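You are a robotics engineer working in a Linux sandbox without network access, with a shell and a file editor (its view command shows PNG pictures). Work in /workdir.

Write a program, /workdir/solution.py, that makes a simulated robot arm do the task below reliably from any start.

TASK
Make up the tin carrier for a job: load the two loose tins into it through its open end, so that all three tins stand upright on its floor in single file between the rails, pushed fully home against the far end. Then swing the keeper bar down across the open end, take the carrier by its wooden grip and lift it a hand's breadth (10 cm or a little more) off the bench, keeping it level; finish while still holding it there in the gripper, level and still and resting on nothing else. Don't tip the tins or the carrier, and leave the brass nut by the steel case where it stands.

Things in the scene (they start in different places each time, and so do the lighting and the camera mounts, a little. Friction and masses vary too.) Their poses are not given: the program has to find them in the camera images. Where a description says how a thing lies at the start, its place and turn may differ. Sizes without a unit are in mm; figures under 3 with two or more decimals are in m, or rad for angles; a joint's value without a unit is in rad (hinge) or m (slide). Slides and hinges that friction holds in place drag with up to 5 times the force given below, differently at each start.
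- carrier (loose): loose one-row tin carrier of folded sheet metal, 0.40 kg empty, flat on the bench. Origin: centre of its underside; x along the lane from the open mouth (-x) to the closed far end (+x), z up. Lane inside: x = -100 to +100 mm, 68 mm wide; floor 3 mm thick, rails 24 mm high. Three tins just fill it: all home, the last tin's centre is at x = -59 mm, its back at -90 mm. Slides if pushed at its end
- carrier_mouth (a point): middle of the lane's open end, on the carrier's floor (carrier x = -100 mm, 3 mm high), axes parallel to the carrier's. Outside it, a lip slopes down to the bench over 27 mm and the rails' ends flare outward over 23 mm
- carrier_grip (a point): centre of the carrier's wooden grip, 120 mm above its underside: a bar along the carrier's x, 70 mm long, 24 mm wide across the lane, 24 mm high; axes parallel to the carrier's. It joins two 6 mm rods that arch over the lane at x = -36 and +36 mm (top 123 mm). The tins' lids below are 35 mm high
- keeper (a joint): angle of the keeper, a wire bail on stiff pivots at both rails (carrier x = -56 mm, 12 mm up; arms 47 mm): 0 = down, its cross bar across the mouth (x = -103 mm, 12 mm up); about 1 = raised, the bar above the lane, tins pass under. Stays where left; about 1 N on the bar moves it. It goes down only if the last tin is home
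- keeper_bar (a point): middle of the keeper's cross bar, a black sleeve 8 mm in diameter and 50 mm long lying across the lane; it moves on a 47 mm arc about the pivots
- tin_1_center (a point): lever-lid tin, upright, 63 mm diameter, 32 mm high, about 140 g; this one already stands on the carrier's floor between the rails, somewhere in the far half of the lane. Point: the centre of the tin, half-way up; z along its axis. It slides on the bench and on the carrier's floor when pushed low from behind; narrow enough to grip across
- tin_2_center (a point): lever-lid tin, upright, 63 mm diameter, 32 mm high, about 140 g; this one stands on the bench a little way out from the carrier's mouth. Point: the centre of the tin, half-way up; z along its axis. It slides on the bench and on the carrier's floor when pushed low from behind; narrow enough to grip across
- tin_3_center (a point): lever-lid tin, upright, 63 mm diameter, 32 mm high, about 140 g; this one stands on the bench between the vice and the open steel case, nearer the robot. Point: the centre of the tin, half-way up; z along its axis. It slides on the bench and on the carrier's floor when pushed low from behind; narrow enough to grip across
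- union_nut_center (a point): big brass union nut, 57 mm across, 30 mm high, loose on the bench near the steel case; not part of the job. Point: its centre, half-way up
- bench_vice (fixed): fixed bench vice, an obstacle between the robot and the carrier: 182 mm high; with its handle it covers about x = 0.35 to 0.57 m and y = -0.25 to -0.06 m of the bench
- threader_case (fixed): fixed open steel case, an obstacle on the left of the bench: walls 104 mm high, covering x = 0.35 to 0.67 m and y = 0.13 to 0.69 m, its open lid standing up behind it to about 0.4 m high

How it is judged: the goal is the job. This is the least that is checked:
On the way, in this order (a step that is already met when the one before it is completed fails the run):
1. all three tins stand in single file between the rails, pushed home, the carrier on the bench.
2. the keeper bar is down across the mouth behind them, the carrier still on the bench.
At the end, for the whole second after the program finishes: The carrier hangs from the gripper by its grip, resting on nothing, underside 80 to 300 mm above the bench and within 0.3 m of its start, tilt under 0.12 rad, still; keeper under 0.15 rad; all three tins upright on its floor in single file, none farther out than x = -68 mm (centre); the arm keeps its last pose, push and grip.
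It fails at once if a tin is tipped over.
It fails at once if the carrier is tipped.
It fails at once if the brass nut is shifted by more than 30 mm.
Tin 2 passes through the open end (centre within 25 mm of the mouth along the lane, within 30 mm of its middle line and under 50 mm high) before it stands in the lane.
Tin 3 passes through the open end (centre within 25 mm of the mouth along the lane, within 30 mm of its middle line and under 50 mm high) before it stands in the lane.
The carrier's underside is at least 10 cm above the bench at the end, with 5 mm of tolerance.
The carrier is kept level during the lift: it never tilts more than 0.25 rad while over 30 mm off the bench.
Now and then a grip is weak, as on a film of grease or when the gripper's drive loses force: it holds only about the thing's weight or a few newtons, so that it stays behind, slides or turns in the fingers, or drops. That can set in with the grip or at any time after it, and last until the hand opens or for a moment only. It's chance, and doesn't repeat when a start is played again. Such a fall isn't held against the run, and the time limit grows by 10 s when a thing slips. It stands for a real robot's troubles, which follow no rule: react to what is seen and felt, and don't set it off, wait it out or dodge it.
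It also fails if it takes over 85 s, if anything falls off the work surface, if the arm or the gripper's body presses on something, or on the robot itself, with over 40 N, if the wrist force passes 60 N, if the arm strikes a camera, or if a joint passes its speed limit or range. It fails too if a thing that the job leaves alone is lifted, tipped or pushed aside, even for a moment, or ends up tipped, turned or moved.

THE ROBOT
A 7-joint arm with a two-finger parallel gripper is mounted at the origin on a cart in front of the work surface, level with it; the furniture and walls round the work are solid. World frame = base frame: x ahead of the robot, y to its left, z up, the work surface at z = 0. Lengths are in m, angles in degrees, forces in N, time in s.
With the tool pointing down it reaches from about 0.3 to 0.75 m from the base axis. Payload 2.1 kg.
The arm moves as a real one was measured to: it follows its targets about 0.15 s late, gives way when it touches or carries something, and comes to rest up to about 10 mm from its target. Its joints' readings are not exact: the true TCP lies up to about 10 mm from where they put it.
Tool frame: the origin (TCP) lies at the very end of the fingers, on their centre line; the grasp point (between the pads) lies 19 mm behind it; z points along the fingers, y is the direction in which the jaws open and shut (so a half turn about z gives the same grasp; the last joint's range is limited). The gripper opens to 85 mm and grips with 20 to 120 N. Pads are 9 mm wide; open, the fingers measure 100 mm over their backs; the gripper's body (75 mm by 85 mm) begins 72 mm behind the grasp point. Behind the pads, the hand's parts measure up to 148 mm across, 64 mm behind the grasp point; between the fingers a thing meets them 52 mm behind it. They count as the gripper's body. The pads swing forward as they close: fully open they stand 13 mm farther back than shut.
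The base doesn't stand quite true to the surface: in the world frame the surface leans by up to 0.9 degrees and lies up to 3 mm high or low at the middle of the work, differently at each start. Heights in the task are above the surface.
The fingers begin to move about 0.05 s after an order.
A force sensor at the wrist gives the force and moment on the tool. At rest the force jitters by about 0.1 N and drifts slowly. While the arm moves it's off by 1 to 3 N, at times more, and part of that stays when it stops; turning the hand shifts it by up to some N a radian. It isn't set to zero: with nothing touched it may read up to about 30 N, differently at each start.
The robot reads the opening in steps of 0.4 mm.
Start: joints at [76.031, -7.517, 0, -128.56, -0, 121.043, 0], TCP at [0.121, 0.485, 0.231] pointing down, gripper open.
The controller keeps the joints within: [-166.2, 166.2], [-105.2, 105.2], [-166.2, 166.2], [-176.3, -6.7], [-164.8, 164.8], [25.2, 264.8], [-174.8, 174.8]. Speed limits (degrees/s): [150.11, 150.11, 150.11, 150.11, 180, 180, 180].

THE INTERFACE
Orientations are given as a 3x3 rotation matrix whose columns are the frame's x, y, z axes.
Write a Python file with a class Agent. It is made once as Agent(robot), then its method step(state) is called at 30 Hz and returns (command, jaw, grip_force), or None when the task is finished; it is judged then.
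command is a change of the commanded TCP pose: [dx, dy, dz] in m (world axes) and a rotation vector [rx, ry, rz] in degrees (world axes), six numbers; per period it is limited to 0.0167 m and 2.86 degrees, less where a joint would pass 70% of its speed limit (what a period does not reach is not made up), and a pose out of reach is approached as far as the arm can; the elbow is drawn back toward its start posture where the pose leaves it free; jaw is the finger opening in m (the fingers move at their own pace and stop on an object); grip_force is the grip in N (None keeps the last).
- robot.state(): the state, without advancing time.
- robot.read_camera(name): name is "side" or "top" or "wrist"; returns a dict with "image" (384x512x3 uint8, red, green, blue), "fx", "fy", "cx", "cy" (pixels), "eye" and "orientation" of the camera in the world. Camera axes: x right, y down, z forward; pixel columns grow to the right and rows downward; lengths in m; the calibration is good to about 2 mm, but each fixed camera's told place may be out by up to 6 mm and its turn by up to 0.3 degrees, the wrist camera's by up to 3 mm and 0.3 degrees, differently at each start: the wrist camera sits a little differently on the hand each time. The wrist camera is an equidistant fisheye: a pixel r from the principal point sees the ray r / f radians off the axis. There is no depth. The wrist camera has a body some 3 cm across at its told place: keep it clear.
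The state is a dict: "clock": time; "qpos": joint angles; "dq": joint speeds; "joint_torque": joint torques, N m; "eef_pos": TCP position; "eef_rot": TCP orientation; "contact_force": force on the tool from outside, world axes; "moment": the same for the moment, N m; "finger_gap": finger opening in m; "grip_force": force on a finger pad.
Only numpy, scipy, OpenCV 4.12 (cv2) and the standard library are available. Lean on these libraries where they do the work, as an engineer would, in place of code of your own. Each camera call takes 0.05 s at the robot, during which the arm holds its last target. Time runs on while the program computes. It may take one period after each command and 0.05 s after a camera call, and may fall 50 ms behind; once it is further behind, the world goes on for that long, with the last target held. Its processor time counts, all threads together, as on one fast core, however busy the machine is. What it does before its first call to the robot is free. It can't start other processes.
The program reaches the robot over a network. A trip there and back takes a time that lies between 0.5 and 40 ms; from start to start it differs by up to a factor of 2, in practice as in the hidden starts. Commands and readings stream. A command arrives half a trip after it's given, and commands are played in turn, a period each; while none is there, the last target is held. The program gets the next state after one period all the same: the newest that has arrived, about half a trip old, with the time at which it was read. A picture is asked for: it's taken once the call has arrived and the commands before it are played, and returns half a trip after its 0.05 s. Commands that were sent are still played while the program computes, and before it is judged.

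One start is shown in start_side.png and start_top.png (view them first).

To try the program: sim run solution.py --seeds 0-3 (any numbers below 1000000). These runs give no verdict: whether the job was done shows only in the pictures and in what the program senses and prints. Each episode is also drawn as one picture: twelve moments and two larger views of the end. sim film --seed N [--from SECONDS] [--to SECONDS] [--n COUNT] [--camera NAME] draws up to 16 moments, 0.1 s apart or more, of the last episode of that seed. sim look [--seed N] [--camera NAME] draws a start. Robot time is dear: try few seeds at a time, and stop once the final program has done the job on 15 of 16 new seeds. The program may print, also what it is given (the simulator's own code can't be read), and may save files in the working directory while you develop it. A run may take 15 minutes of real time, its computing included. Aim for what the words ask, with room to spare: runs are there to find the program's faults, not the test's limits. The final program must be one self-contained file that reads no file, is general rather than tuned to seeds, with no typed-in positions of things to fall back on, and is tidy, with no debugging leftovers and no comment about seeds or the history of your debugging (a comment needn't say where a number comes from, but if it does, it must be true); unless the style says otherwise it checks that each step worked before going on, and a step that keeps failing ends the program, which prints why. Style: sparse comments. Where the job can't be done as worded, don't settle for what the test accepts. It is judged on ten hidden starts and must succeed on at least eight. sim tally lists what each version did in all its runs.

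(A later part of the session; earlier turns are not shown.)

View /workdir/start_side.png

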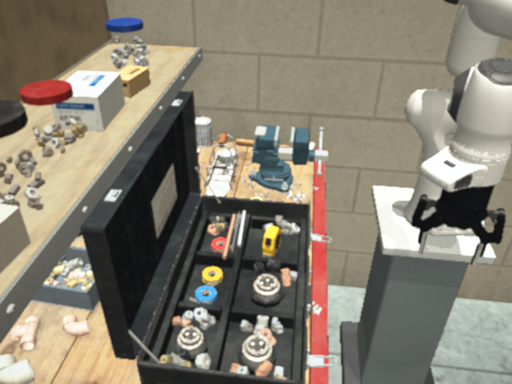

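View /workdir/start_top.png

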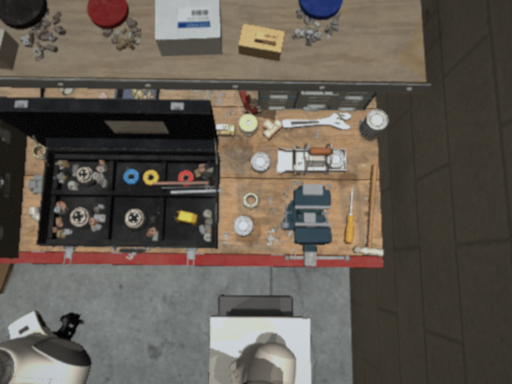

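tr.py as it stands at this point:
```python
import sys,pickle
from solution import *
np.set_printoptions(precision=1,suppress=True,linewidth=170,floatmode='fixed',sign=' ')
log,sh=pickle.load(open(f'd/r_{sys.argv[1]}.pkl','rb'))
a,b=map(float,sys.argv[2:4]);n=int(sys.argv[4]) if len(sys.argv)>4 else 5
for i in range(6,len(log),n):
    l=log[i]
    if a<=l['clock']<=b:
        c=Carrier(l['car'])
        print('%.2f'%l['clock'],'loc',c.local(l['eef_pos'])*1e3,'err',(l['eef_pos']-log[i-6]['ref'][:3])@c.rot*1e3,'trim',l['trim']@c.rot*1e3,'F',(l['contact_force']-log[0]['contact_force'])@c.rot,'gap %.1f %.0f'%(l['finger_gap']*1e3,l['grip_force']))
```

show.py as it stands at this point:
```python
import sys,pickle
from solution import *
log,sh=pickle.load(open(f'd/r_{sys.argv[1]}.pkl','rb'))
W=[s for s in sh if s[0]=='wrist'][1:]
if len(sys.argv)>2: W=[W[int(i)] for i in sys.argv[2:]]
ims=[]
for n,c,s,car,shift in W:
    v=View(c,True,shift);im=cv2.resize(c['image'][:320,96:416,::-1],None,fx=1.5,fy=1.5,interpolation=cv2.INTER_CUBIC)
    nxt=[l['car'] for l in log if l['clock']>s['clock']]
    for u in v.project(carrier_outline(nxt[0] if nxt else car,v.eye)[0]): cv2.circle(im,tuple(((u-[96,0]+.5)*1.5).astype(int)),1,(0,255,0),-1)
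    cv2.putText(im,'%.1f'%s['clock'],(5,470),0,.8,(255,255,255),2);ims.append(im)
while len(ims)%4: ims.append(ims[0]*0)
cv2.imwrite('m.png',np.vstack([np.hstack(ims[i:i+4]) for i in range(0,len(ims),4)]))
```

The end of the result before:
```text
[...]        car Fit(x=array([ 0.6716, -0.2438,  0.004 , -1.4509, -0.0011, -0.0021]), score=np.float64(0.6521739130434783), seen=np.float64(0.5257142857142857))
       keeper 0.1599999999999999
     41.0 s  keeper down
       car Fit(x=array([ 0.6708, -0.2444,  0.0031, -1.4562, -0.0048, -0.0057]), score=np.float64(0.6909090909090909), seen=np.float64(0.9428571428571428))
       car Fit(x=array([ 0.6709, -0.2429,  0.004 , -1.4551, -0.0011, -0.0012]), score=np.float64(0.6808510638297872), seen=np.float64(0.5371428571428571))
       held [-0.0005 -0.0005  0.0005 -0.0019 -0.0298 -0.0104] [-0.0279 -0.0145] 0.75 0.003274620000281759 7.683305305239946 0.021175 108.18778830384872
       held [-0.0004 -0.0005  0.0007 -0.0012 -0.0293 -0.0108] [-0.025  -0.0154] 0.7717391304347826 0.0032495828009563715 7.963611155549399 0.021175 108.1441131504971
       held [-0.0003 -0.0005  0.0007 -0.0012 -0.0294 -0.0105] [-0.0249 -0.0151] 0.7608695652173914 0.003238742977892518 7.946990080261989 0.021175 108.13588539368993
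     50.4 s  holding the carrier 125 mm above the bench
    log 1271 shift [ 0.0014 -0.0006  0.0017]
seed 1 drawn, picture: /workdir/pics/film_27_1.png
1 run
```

```bash
cd /workdir; python3 tr.py 1271 3 60 9; python3 show.py 1271
```

View /workdir/pics/film_27_1.png

View /workdir/m.png

```text
3.07 loc [-173.6  -12.4   92.2] err [ 1.6 -3.3 -5.5] trim [ 1.8  4.4 -3.5] F [-0.2  0.5 -1.3] gap 30.0 0
3.37 loc [-166.9   10.0   80.5] err [ 3.1 10.0 -9.5] trim [ 0.5  3.7 -2.2] F [-0.2 -0.1 -0.2] gap 30.0 0
3.76 loc [-186.7    6.2   75.0] err [ -0.5  13.0 -10.4] trim [ 1.0  2.2 -0.8] F [-0.1  0.7 -0.6] gap 30.0 0
4.06 loc [-194.6   -5.7   77.0] err [ 4.0  4.5 -2.0] trim [ 0.1  1.0  0.5] F [-0.3  0.8  0.3] gap 30.0 0
4.36 loc [-226.3  -16.9   63.0] err [ 1.1  1.3 -1.2] trim [-1.1  0.1  0.7] F [-0.1  1.2  1.0] gap 30.0 0
4.66 loc [-251.4  -24.3   50.1] err [-1.1  0.2 -2.3] trim [-0.7 -0.2  1.8] F [-0.5  0.7 -0.2] gap 30.0 0
4.96 loc [-254.4  -26.2   49.7] err [ 0.8 -0.3 -0.2] trim [-0.9 -0.1  2.3] F [-0.1  0.2  0.1] gap 30.0 0
5.35 loc [-254.3  -26.2   50.3] err [ 0.9 -0.3  0.3] trim [-1.3  0.0  2.1] F [-0.3  0.4  0.3] gap 30.0 0
5.65 loc [-251.8  -25.7   49.1] err [-0.8 -2.1  2.6] trim [-1.3  0.5  1.5] F [-0.5  0.4  0.0] gap 30.0 0
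5.95 loc [-244.8  -22.6   37.5] err [-1.0 -2.9  2.8] trim [-0.8  1.8  0.2] F [-0.8 -0.3 -0.1] gap 30.0 0
6.25 loc [-243.6  -19.7   18.3] err [-1.1 -0.7 -0.7] trim [-0.5  2.6 -0.2] F [-1.1  0.3  0.4] gap 30.0 0
6.55 loc [-244.5  -17.8   10.0] err [-2.0  1.2 -2.1] trim [ 0.3  2.3  0.6] F [-0.6  0.5  0.0] gap 30.0 0
6.85 loc [-244.9  -16.7   10.2] err [-2.4  2.3 -1.8] trim [ 1.3  1.5  1.4] F [-0.7  0.5  0.1] gap 30.0 0
7.15 loc [-244.5  -16.9    9.6] err [-2.1  2.0 -2.3] trim [ 1.8  1.0  1.8] F [-0.6  0.5  0.3] gap 30.0 0
7.45 loc [-245.3  -17.1    9.0] err [-2.9  1.9 -1.5] trim [ 1.8  1.0  1.8] F [-0.4  0.4  0.4] gap 30.0 0
7.75 loc [-245.8  -17.8    6.6] err [-3.3  1.1  1.3] trim [ 1.8  1.0  1.8] F [ 0.1  0.3  0.8] gap 30.0 0
8.05 loc [-245.9  -18.5   -1.0] err [-3.4  0.5  0.3] trim [ 1.8  1.0  1.8] F [-0.8 -0.1  1.4] gap 30.0 1
8.35 loc [-246.4  -17.8    1.2] err [-0.9  0.6 -0.6] trim [ 1.9  0.9  1.9] F [-0.2  0.1  0.2] gap 30.0 0
8.65 loc [-245.2  -16.0    7.2] err [-1.7  2.8 -1.4] trim [ 3.0  0.0  2.6] F [-0.7  0.2 -0.0] gap 30.0 0
8.95 loc [-239.3  -17.7   13.1] err [ 2.5  1.3  1.2] trim [ 2.7 -0.9  2.6] F [-0.6  0.1  0.0] gap 30.0 0
9.25 loc [-233.6  -18.9   12.9] err [-0.6 -0.8  1.0] trim [ 2.1 -0.9  2.2] F [-0.9  0.8  0.4] gap 30.0 0
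9.55 loc [-221.6  -17.3   12.7] err [-4.2 -2.6  0.8] trim [ 3.2  0.0  1.8] F [-2.8  0.3  0.9] gap 30.0 1
9.85 loc [-201.0  -11.6   12.8] err [ 0.6 -1.6  0.8] trim [ 3.9  1.0  1.5] F [-1.6 -0.1  0.6] gap 30.0 1
10.15 loc [-182.9   -6.1   12.8] err [ 2.8 -0.7  0.9] trim [ 3.0  1.4  1.1] F [-1.6  0.2  1.0] gap 30.0 1
10.45 loc [-168.1   -1.6   12.8] err [ 1.6 -0.1  0.9] trim [ 2.0  1.6  0.7] F [-2.2  0.1  1.4] gap 30.0 1
10.75 loc [-152.6    0.6   12.8] err [ 0.8  0.6  0.9] trim [ 1.5  1.4  0.3] F [-2.5  0.4  0.7] gap 30.0 1
11.05 loc [-137.0    0.3   12.9] err [-0.1  0.3  0.9] trim [ 1.4  1.2 -0.1] F [-2.9  0.1  1.7] gap 30.0 1
11.35 loc [-121.9    0.0   13.7] err [-1.5  0.0  1.8] trim [ 1.7  1.2 -0.7] F [-2.6  1.0  0.7] gap 30.0 1
11.65 loc [-108.1   -0.0   13.4] err [ 0.4 -0.0  1.5] trim [ 1.8  1.3 -1.3] F [-3.1  0.0  2.9] gap 30.0 2
11.95 loc [-106.7    0.2   12.9] err [-0.9  0.2  0.9] trim [ 1.8  1.3 -1.3] F [-3.5 -0.1  3.0] gap 30.0 2
12.25 loc [-103.6    0.2   12.9] err [-1.3  0.2  0.9] trim [ 1.8  1.3 -1.3] F [-3.7  0.3  2.6] gap 30.0 2
12.55 loc [-97.9   0.4  12.8] err [ 3.2  0.2 -0.0] trim [ 1.0  1.3 -1.3] F [-1.0  0.4  1.3] gap 30.0 0
12.85 loc [-110.3    3.7   14.4] err [ 1.5  3.5 -5.7] trim [-0.1  0.6 -0.4] F [-0.5  0.6 -0.4] gap 30.0 0
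13.15 loc [-128.2    4.5   38.5] err [ 1.3  4.4 -4.6] trim [-0.1 -0.8  1.0] F [-2.1  0.6  0.6] gap 30.0 0
13.45 loc [-127.9   -1.4   68.5] err [ 6.4 -1.4  0.7] trim [-1.3 -1.3  1.6] F [ 0.9 -0.2  0.8] gap 30.0 0
13.75 loc [-135.5   -1.3   75.9] err [-0.5 -1.3  0.9] trim [-2.3 -0.5  1.2] F [ 0.0  0.8  0.2] gap 30.0 0
14.14 loc [-139.6   -1.1   74.0] err [-3.1 -0.8  0.7] trim [-1.0 -0.2  0.8] F [-0.3  0.3 -0.0] gap 39.7 0
14.44 loc [-151.6    1.5   73.5] err [-0.9 -0.0 -0.0] trim [-0.1  0.1  0.6] F [-0.0  0.0 -0.6] gap 78.2 0
14.74 loc [-197.6    8.6   71.9] err [-1.5  1.6 -2.3] trim [ 0.2 -0.3  1.2] F [ 0.2  0.5  0.2] gap 78.2 0
15.04 loc [-243.6    3.1   72.5] err [-2.9  5.2 -2.2] trim [ 1.4 -1.5  2.2] F [-0.5  1.0  0.0] gap 78.2 0
15.34 loc [-266.4  -35.4   71.9] err [ 0.4  8.1 -2.8] trim [ 1.9 -3.0  3.4] F [ 0.2  0.7 -0.9] gap 78.2 0
15.64 loc [-287.0  -88.6   74.0] err [ 1.2  4.4 -0.5] trim [ 1.4 -4.3  4.1] F [-0.1 -0.2 -0.6] gap 78.2 0
15.94 loc [-303.0 -130.4   75.9] err [ 0.3 -2.4  1.5] trim [ 1.3 -4.6  3.9] F [-0.1  0.7 -0.0] gap 78.2 0
16.24 loc [-304.9 -140.7   77.4] err [ 1.4 -5.8  3.0] trim [ 0.7 -3.1  2.8] F [-0.5  0.6 -0.1] gap 78.2 0
16.64 loc [-304.8 -139.8   77.6] err [ 1.4 -5.0  3.3] trim [-0.0 -1.7  1.4] F [-0.2  0.5  0.1] gap 78.2 0
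16.94 loc [-303.0 -137.6   65.2] err [-1.2 -5.3  1.8] trim [-0.2 -0.3  0.2] F [-0.5  0.7  1.1] gap 78.2 0
17.24 loc [-295.7 -131.9   44.6] err [-1.1 -4.0 -0.8] trim [ 0.4  1.0  0.0] F [-0.0  0.3 -0.8] gap 78.2 0
17.54 loc [-292.9 -126.1   38.7] err [-0.0  0.8 -2.4] trim [ 0.6  1.4  0.9] F [-0.6  0.5 -0.1] gap 78.2 0
17.84 loc [-292.7 -124.9   39.4] err [ 0.1  2.0 -1.7] trim [ 0.5  0.6  1.8] F [-0.6  0.3 -0.1] gap 78.2 0
18.14 loc [-292.6 -124.9   39.4] err [ 0.2  2.0 -1.8] trim [ 0.4 -0.3  2.6] F [-0.4  0.3 -0.1] gap 78.2 0
18.44 loc [-292.6 -124.9   39.4] err [ 0.2  2.0 -1.8] trim [ 0.3 -1.2  3.3] F [-0.5  0.3  0.1] gap 78.2 0
18.74 loc [-292.6 -124.9   39.3] err [ 0.2  2.0 -1.6] trim [ 0.2 -2.1  4.1] F [-0.5  0.2 -0.0] gap 78.2 0
19.04 loc [-292.6 -127.0   37.7] err [ 0.2 -0.1  4.0] trim [ 0.1 -2.7  3.7] F [-0.1  0.1  0.2] gap 78.2 0
19.34 loc [-292.8 -130.5   21.3] err [ 0.1 -3.6  3.9] trim [ 0.1 -1.7  2.3] F [-0.4  0.2 -0.4] gap 78.2 0
19.64 loc [-292.8 -130.1    7.0] err [ 0.0 -3.3 -0.2] trim [ 0.0 -0.3  1.8] F [-0.1 -0.1  0.0] gap 78.2 0
19.94 loc [-292.9 -128.2    6.5] err [-0.1 -1.3  0.4] trim [ 0.1  0.8  1.9] F [-0.2  0.2 -0.1] gap 78.2 0
20.24 loc [-292.7 -126.2    8.6] err [ 0.1  0.7  2.5] trim [ 0.1  0.9  1.3] F [-0.4  0.7 -1.1] gap 60.1 77
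20.54 loc [-292.8 -126.4    8.0] err [ 0.0  0.4  1.7] trim [ 0.1  0.7  0.4] F [-0.2 -1.7  4.5] gap 60.1 78
20.84 loc [-292.9 -126.4   12.9] err [-0.1  0.5 -7.9] trim [ 0.1  0.6  1.2] F [ 0.0  0.4 -2.6] gap 60.1 78
21.14 loc [-292.5 -125.3   44.3] err [ 0.3  1.6 -2.3] trim [ 0.0 -0.0  2.5] F [-0.5  0.3 -2.0] gap 60.1 78
21.44 loc [-292.5 -127.2   55.5] err [ 0.4 -0.3  1.4] trim [-0.1 -0.3  2.2] F [-0.3 -0.0 -1.8] gap 60.1 78
21.74 loc [-285.5 -118.0   54.9] err [ 0.6 -4.5  0.7] trim [-0.3  0.8  1.8] F [ 0.0 -0.4 -1.3] gap 60.1 78
22.04 loc [-268.8  -83.0   56.9] err [-0.8 -5.1  2.6] trim [-0.3  2.2  0.9] F [-0.1  0.6 -1.4] gap 60.1 78
22.34 loc [-243.4  -45.7   53.7] err [-0.9 -2.3 -0.2] trim [-0.1  3.4  0.3] F [-0.5  0.1 -1.1] gap 60.1 78
22.64 loc [-204.9  -22.6   51.2] err [-0.2 -0.3 -1.2] trim [ 0.2  3.9  0.8] F [ 0.8 -0.2 -0.8] gap 60.1 78
22.94 loc [-165.2   -7.1   50.2] err [ 1.2 -0.4 -0.5] trim [ 0.0  4.2  1.1] F [-0.3  0.6 -0.7] gap 60.1 78
23.24 loc [-148.9    2.1   48.1] err [ 1.4  2.2 -1.9] trim [-0.6  3.7  1.7] F [ 0.1  0.6 -1.7] gap 60.1 78
23.54 loc [-148.7    2.5   45.8] err [ 1.3  2.5  0.2] trim [-1.3  2.5  2.3] F [-0.5  0.5 -1.4] gap 60.1 78
23.84 loc [-150.5    0.1   30.6] err [-0.5  0.1  0.6] trim [-1.4  2.0  1.8] F [ 0.0  0.3 -1.5] gap 60.1 78
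24.14 loc [-150.8    0.1   18.0] err [-0.8  0.1 -2.4] trim [-1.0  2.1  2.5] F [-0.5  0.1 -1.9] gap 60.1 78
24.44 loc [-150.5    0.7   18.0] err [-0.6  0.6 -1.9] trim [-1.0  2.1  2.6] F [-0.4  0.2 -1.7] gap 60.1 78
24.74 loc [-150.9    0.7   17.7] err [-1.0  0.6  0.4] trim [-1.0  2.1  2.6] F [-0.5  0.5 -1.5] gap 60.1 78
25.04 loc [-151.4    0.3   11.5] err [-1.4  0.2  0.3] trim [-1.0  2.1  2.6] F [-0.3  0.5 -1.5] gap 60.1 78
25.34 loc [-152.0    0.6    8.3] err [-2.0  0.5  3.4] trim [-1.0  2.1  2.7] F [-0.1  0.4 -0.1] gap 69.7 0
25.64 loc [-153.6    2.0    8.6] err [-1.8  1.6 -0.3] trim [-0.3  1.4  2.7] F [-0.2  0.4 -0.0] gap 78.2 0
25.94 loc [-152.2    3.9   19.4] err [-0.3  3.6 -1.5] trim [ 0.1  0.3  3.4] F [-0.1  0.6 -0.4] gap 78.2 0
26.24 loc [-152.7    3.8   46.7] err [-0.9  3.5  2.0] trim [ 0.4 -1.1  3.4] F [ 0.0  1.2 -0.0] gap 78.2 0
26.54 loc [-153.1    0.7   56.3] err [-1.3  0.5  2.6] trim [ 0.9 -1.9  2.1] F [-0.0  0.3 -0.3] gap 68.5 0
26.84 loc [-157.9   -1.2   51.6] err [ 1.2 -1.4 -1.4] trim [ 0.5 -1.2  2.0] F [ 0.9 -0.3  0.2] gap 30.0 0
27.14 loc [-186.7    0.1   48.1] err [-6.5  0.1 -2.9] trim [ 1.4 -1.1  3.1] F [-0.9  0.5  0.2] gap 30.0 0
27.44 loc [-194.9   -1.0   49.6] err [-3.3 -0.9 -0.3] trim [ 2.8 -0.7  3.9] F [-1.5  0.1 -0.1] gap 30.0 0
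27.84 loc [-188.9   -0.6   51.5] err [ 3.2 -0.5  1.7] trim [ 2.3 -0.4  3.4] F [-0.8  0.4  0.3] gap 30.0 0
28.14 loc [-190.5   -0.6   50.8] err [ 2.4 -0.8  2.8] trim [ 1.1 -0.1  2.5] F [-0.6  0.8  0.6] gap 30.0 0
28.44 loc [-195.5   -0.5   39.5] err [ 0.3 -1.8  2.7] trim [ 0.5  0.5  1.2] F [-0.3  0.3  0.2] gap 30.0 0
28.74 loc [-197.5   -0.5   19.9] err [-0.6 -2.1 -0.2] trim [ 0.7  1.4  0.7] F [-0.7  0.2  0.3] gap 30.0 0
29.04 loc [-196.7    1.6   11.2] err [ 0.1 -0.1 -0.9] trim [ 0.8  1.9  1.1] F [-0.7  0.7 -0.0] gap 30.0 0
29.34 loc [-196.3    2.8   11.6] err [ 0.4  1.2 -0.2] trim [ 0.7  1.6  1.3] F [-0.8  0.3  0.1] gap 30.0 0
29.64 loc [-189.7    2.4   12.2] err [ 0.4  0.8  0.4] trim [ 0.5  1.1  1.3] F [-0.8  0.8 -0.0] gap 30.0 0
29.94 loc [-176.0    1.4   12.5] err [-1.1  0.6  0.6] trim [ 0.6  0.8  1.0] F [-2.5  0.7  0.3] gap 30.0 1
30.24 loc [-160.6    0.0   12.5] err [-2.2 -0.0  0.6] trim [ 1.3  0.7  0.7] F [-3.7  0.7  0.9] gap 30.0 1
30.54 loc [-146.0   -0.5   12.6] err [-4.1 -0.5  0.7] trim [ 2.6  0.9  0.4] F [-3.8  0.3  0.9] gap 30.0 1
30.84 loc [-130.2    0.0   13.7] err [-4.8  0.0  1.8] trim [ 4.0  1.0 -0.1] F [-5.7  0.1  3.2] gap 30.0 2
31.14 loc [-115.3    0.7   14.6] err [-6.4  0.7  2.7] trim [ 5.4  1.0 -1.2] F [-7.0  0.0  4.2] gap 30.0 3
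31.44 loc [-99.4   1.1  14.8] err [-5.4  1.1  2.9] trim [ 6.7  0.8 -2.5] F [-7.6  0.0  6.6] gap 30.0 4
31.74 loc [-93.0   1.4  14.5] err [-4.9  1.4  2.6] trim [ 7.3  0.6 -3.0] F [-8.3 -0.2  7.2] gap 30.0 4
32.04 loc [-92.6   1.4  14.3] err [-6.1  1.5  2.4] trim [ 7.3  0.6 -3.0] F [-8.5 -0.1  6.5] gap 30.0 4
32.34 loc [-90.9   1.5  14.3] err [-10.3   1.5   2.4] trim [ 7.3  0.6 -3.0] F [-13.1  -1.5   8.8] gap 30.0 6
32.64 loc [-82.9   1.6  14.4] err [-9.9  1.6  2.4] trim [ 7.3  0.6 -3.0] F [-11.1   0.4   6.9] gap 30.0 6
32.94 loc [-81.5   1.6  13.2] err [ 2.9  0.0 -2.1] trim [ 6.1  0.4 -2.8] F [-0.4  0.2  0.8] gap 30.0 0
33.24 loc [-97.5   5.8  18.4] err [ 3.1  4.2 -9.0] trim [ 4.8 -0.2 -1.5] F [-0.8  0.7  0.3] gap 30.0 0
33.54 loc [-115.6    3.9   49.1] err [ 7.5  3.1 -4.4] trim [ 3.3 -1.4 -0.1] F [-2.0 -0.2  0.2] gap 30.0 0
33.84 loc [-125.2   -1.8   72.0] err [ 8.4 -1.9 -0.4] trim [ 1.9 -1.6  0.6] F [-0.1  0.4  0.6] gap 30.0 0
34.14 loc [-134.1   -1.0   74.6] err [ 0.9 -1.0 -0.4] trim [ 0.9 -1.0  0.8] F [-0.2  0.4 -0.2] gap 30.0 0
34.53 loc [-146.5   -1.0   74.5] err [-0.5 -0.8 -0.4] trim [ 1.0 -0.7  1.0] F [-0.5  0.5  0.1] gap 5.4 0
34.83 loc [-133.0   -1.8   75.3] err [-1.0 -1.6  0.7] trim [ 1.5 -0.1  0.9] F [-0.4  0.0 -0.1] gap 0.0 0
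35.13 loc [-103.0   -2.1   74.4] err [ 0.4 -2.0  0.5] trim [ 1.6  0.7  0.6] F [ 0.1  0.4  0.5] gap 0.0 0
35.43 loc [-79.4  -1.1  69.4] err [ 1.5 -1.1  0.2] trim [ 1.1  1.5  0.3] F [-0.5  0.5  0.7] gap 0.0 0
35.73 loc [-74.6   0.3  63.0] err [ 1.2  0.3 -1.3] trim [ 0.6  1.5  0.6] F [-0.1  0.3 -0.1] gap 0.0 0
36.03 loc [-74.4   1.1  63.3] err [ 1.5  1.1 -0.9] trim [-0.0  1.2  1.2] F [-0.3  0.2  0.3] gap 0.0 0
36.33 loc [-74.4   1.1  63.3] err [ 1.5  1.1 -0.9] trim [-0.7  0.8  1.6] F [-0.3  0.2  0.3] gap 0.0 0
36.63 loc [-74.8   1.2  63.3] err [ 1.1  1.2 -0.7] trim [-1.3  0.2  2.0] F [-0.4  0.1  0.2] gap 0.0 0
36.93 loc [-76.8  -0.1  61.3] err [ 0.1 -0.1  1.6] trim [-1.6 -0.2  1.6] F [-0.5  0.4  0.4] gap 0.0 0
37.23 loc [-85.7  -1.3  54.7] err [-3.1 -1.3  2.0] trim [-0.8  0.4  0.9] F [-0.2 -0.6  2.2] gap -0.0 1
37.53 loc [-94.1  -1.3  48.4] err [-3.7 -1.3  2.7] trim [ 0.6  0.9 -0.2] F [-1.6 -0.2  3.0] gap -0.0 1
37.83 loc [-101.8   -1.3   39.3] err [-5.2 -1.3  2.0] trim [ 2.0  1.6 -1.3] F [-3.4 -0.6  3.8] gap -0.0 2
38.13 loc [-107.2   -1.3   28.3] err [-6.3 -1.3  0.4] trim [ 3.5  2.3 -1.8] F [-5.1 -0.4  3.0] gap -0.0 2
38.43 loc [-104.8    0.5   16.6] err [-1.8  0.5 -2.5] trim [ 4.7  2.5 -1.3] F [-1.2  0.1  1.0] gap -0.0 0
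38.73 loc [-104.8    0.6   14.8] err [-1.3  0.6 -1.2] trim [ 5.0  2.4 -0.9] F [-1.7 -1.1  3.8] gap -0.0 2
39.03 loc [-104.8    0.6   14.7] err [-1.3  0.6  1.1] trim [ 5.0  2.4 -0.9] F [-1.9 -1.2  4.2] gap -0.0 2
39.33 loc [-104.8    0.5   14.3] err [-1.3  0.5  7.9] trim [ 5.0  2.4 -0.9] F [-2.2 -1.6 10.3] gap -0.0 5
39.63 loc [-104.8    0.4   14.0] err [-1.3  0.4 11.8] trim [ 5.0  2.4 -0.9] F [-2.4 -2.0 13.1] gap -0.0 6
39.93 loc [-104.5    1.3   15.7] err [ 0.3  0.8 -2.7] trim [ 4.9  2.2 -0.7] F [-0.1  0.2 -0.3] gap 0.0 0
40.23 loc [-105.8    4.6   36.5] err [ 4.8  4.3 -5.6] trim [ 4.0  1.2  0.6] F [-1.2  0.6 -0.0] gap 0.0 0
40.53 loc [-126.2    5.5   68.5] err [ 1.8  5.4  0.8] trim [ 2.7 -0.0  1.3] F [-0.7  0.5  0.1] gap 0.0 0
40.83 loc [-135.2    1.1   75.0] err [-0.2  1.1  0.0] trim [ 2.6 -1.1  1.1] F [-0.3  0.5  0.1] gap 0.0 0
41.23 loc [-135.4   -0.6   74.5] err [-0.6 -0.5 -1.0] trim [ 2.8 -1.1  1.4] F [-0.0  0.6  0.0] gap 9.6 0
41.52 loc [-134.7    1.7   85.8] err [ 0.2  1.8 -4.1] trim [ 3.0 -1.3  2.4] F [ 0.0  0.5 -0.1] gap 54.3 0
41.83 loc [-133.9    3.1  133.4] err [-0.0  3.1 -0.8] trim [ 2.7 -2.6  3.6] F [-0.7  0.8 -0.1] gap 55.1 0
42.12 loc [-107.8   -3.6  167.7] err [ 0.8 -3.6  5.0] trim [ 2.8 -2.4  2.4] F [-0.6 -0.3  0.9] gap 55.1 0
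42.42 loc [-56.7  -6.6 166.7] err [ 2.0 -6.6  1.7] trim [ 2.2 -1.0  1.1] F [-0.2 -0.2  0.1] gap 55.1 0
42.73 loc [-29.2  -2.7 164.1] err [ 2.5 -2.7 -0.9] trim [ 1.1  0.5  1.3] F [ 0.2  0.3  0.6] gap 55.1 0
43.12 loc [-27.8  -0.1 166.2] err [ 2.1 -0.3  0.2] trim [-0.0  0.9  1.5] F [-0.4 -0.2 -0.1] gap 55.1 0
43.42 loc [-28.3  -0.0 165.6] err [-0.3 -0.1  0.8] trim [-0.6  1.0  1.3] F [-0.4  0.1  0.2] gap 55.1 0
43.72 loc [-16.6  -2.1 156.8] err [-3.2 -2.0  1.6] trim [ 0.7  1.5  0.7] F [-0.5  0.3  1.2] gap 55.1 0
44.02 loc [ -0.5  -2.9 132.3] err [ 0.2 -2.7 -0.4] trim [ 1.1  2.7  0.3] F [-0.2  0.1  0.4] gap 55.1 0
44.32 loc [  1.4  -0.1 105.4] err [ 1.4 -0.0 -1.7] trim [ 0.8  3.2  0.7] F [-0.5  0.4 -0.5] gap 55.1 0
44.62 loc [  1.2   1.4  96.7] err [ 1.2  1.4 -1.3] trim [ 0.2  2.8  1.5] F [-0.2  0.5  0.1] gap 55.1 0
44.92 loc [  0.9   1.9  96.7] err [ 0.9  1.9 -1.3] trim [-0.3  2.0  2.1] F [-0.1  0.4 -0.2] gap 55.1 0
45.22 loc [  0.7   2.0  96.7] err [ 0.7  2.0 -1.3] trim [-0.6  1.1  2.7] F [-0.1  0.3 -0.0] gap 55.1 0
45.52 loc [  0.6   2.0  96.7] err [ 0.6  2.0 -1.3] trim [-0.9  0.2  3.2] F [-0.1  0.4 -0.2] gap 55.1 0
45.82 loc [  0.6   2.0  96.7] err [ 0.6  2.0 -1.3] trim [-1.0 -0.1  3.4] F [ 0.1  0.5 -0.2] gap 45.4 0
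46.12 loc [  0.7   1.1  96.9] err [ 0.7  1.1 -1.1] trim [-1.0 -0.1  3.4] F [-0.6 -1.8  1.7] gap 21.2 109
46.52 loc [  1.8   1.2  96.0] err [ 0.7  1.1 -1.1] trim [-1.3 -0.5  3.8] F [-0.5 -1.7  1.0] gap 21.2 109
46.82 loc [  1.1   0.9  97.1] err [-0.1  0.7 -8.5] trim [-1.5 -1.0  4.9] F [-0.1  0.4 -9.0] gap 21.2 108
47.12 loc [ -0.0  -0.6 111.6] err [-1.2 -0.7 -6.1] trim [-1.1 -0.9  6.3] F [-0.8  0.6 -7.7] gap 21.2 108
47.42 loc [ -0.3  -1.8 115.7] err [-1.5 -1.9 -3.3] trim [-0.5 -0.3  7.6] F [-0.1  0.3 -8.4] gap 21.2 108
47.82 loc [ -0.1  -1.7 116.1] err [-1.2 -1.8 -4.2] trim [ 0.1  0.6  9.0] F [-0.1  0.3 -8.5] gap 21.2 108
48.12 loc [   1.1    0.6  130.2] err [-0.1  0.5 -4.5] trim [  0.4   0.9  10.3] F [ 0.3  0.3 -8.4] gap 21.2 108
48.42 loc [   1.0    0.7  160.0] err [-0.3  0.7 -1.1] trim [  0.4   0.5  11.4] F [-0.5 -0.0 -8.1] gap 21.2 108
48.72 loc [  0.6  -0.1 187.6] err [-0.7 -0.1 -0.5] trim [  0.7   0.4  11.6] F [ 0.1  0.1 -8.4] gap 21.2 108
49.02 loc [  0.6  -0.3 212.0] err [-0.6 -0.3  0.8] trim [  1.0   0.5  11.7] F [ 0.0  0.6 -7.6] gap 21.2 108
49.32 loc [  0.7  -0.8 220.2] err [-0.6 -0.8  1.1] trim [  1.2   0.7  11.2] F [-0.3  0.4 -7.9] gap 21.2 108
49.71 loc [  0.6  -1.2 220.1] err [-0.7 -1.2  1.0] trim [  1.5   1.2  10.7] F [-0.2  0.4 -8.2] gap 21.2 108
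50.01 loc [  0.6  -1.2 220.1] err [-0.7 -1.2  1.0] trim [  1.8   1.8  10.3] F [-0.2  0.3 -8.2] gap 21.2 108
50.31 loc [  0.7  -1.2 220.1] err [-0.6 -1.2  1.0] trim [ 2.1  2.3  9.9] F [-0.2  0.4 -8.1] gap 21.2 108
```

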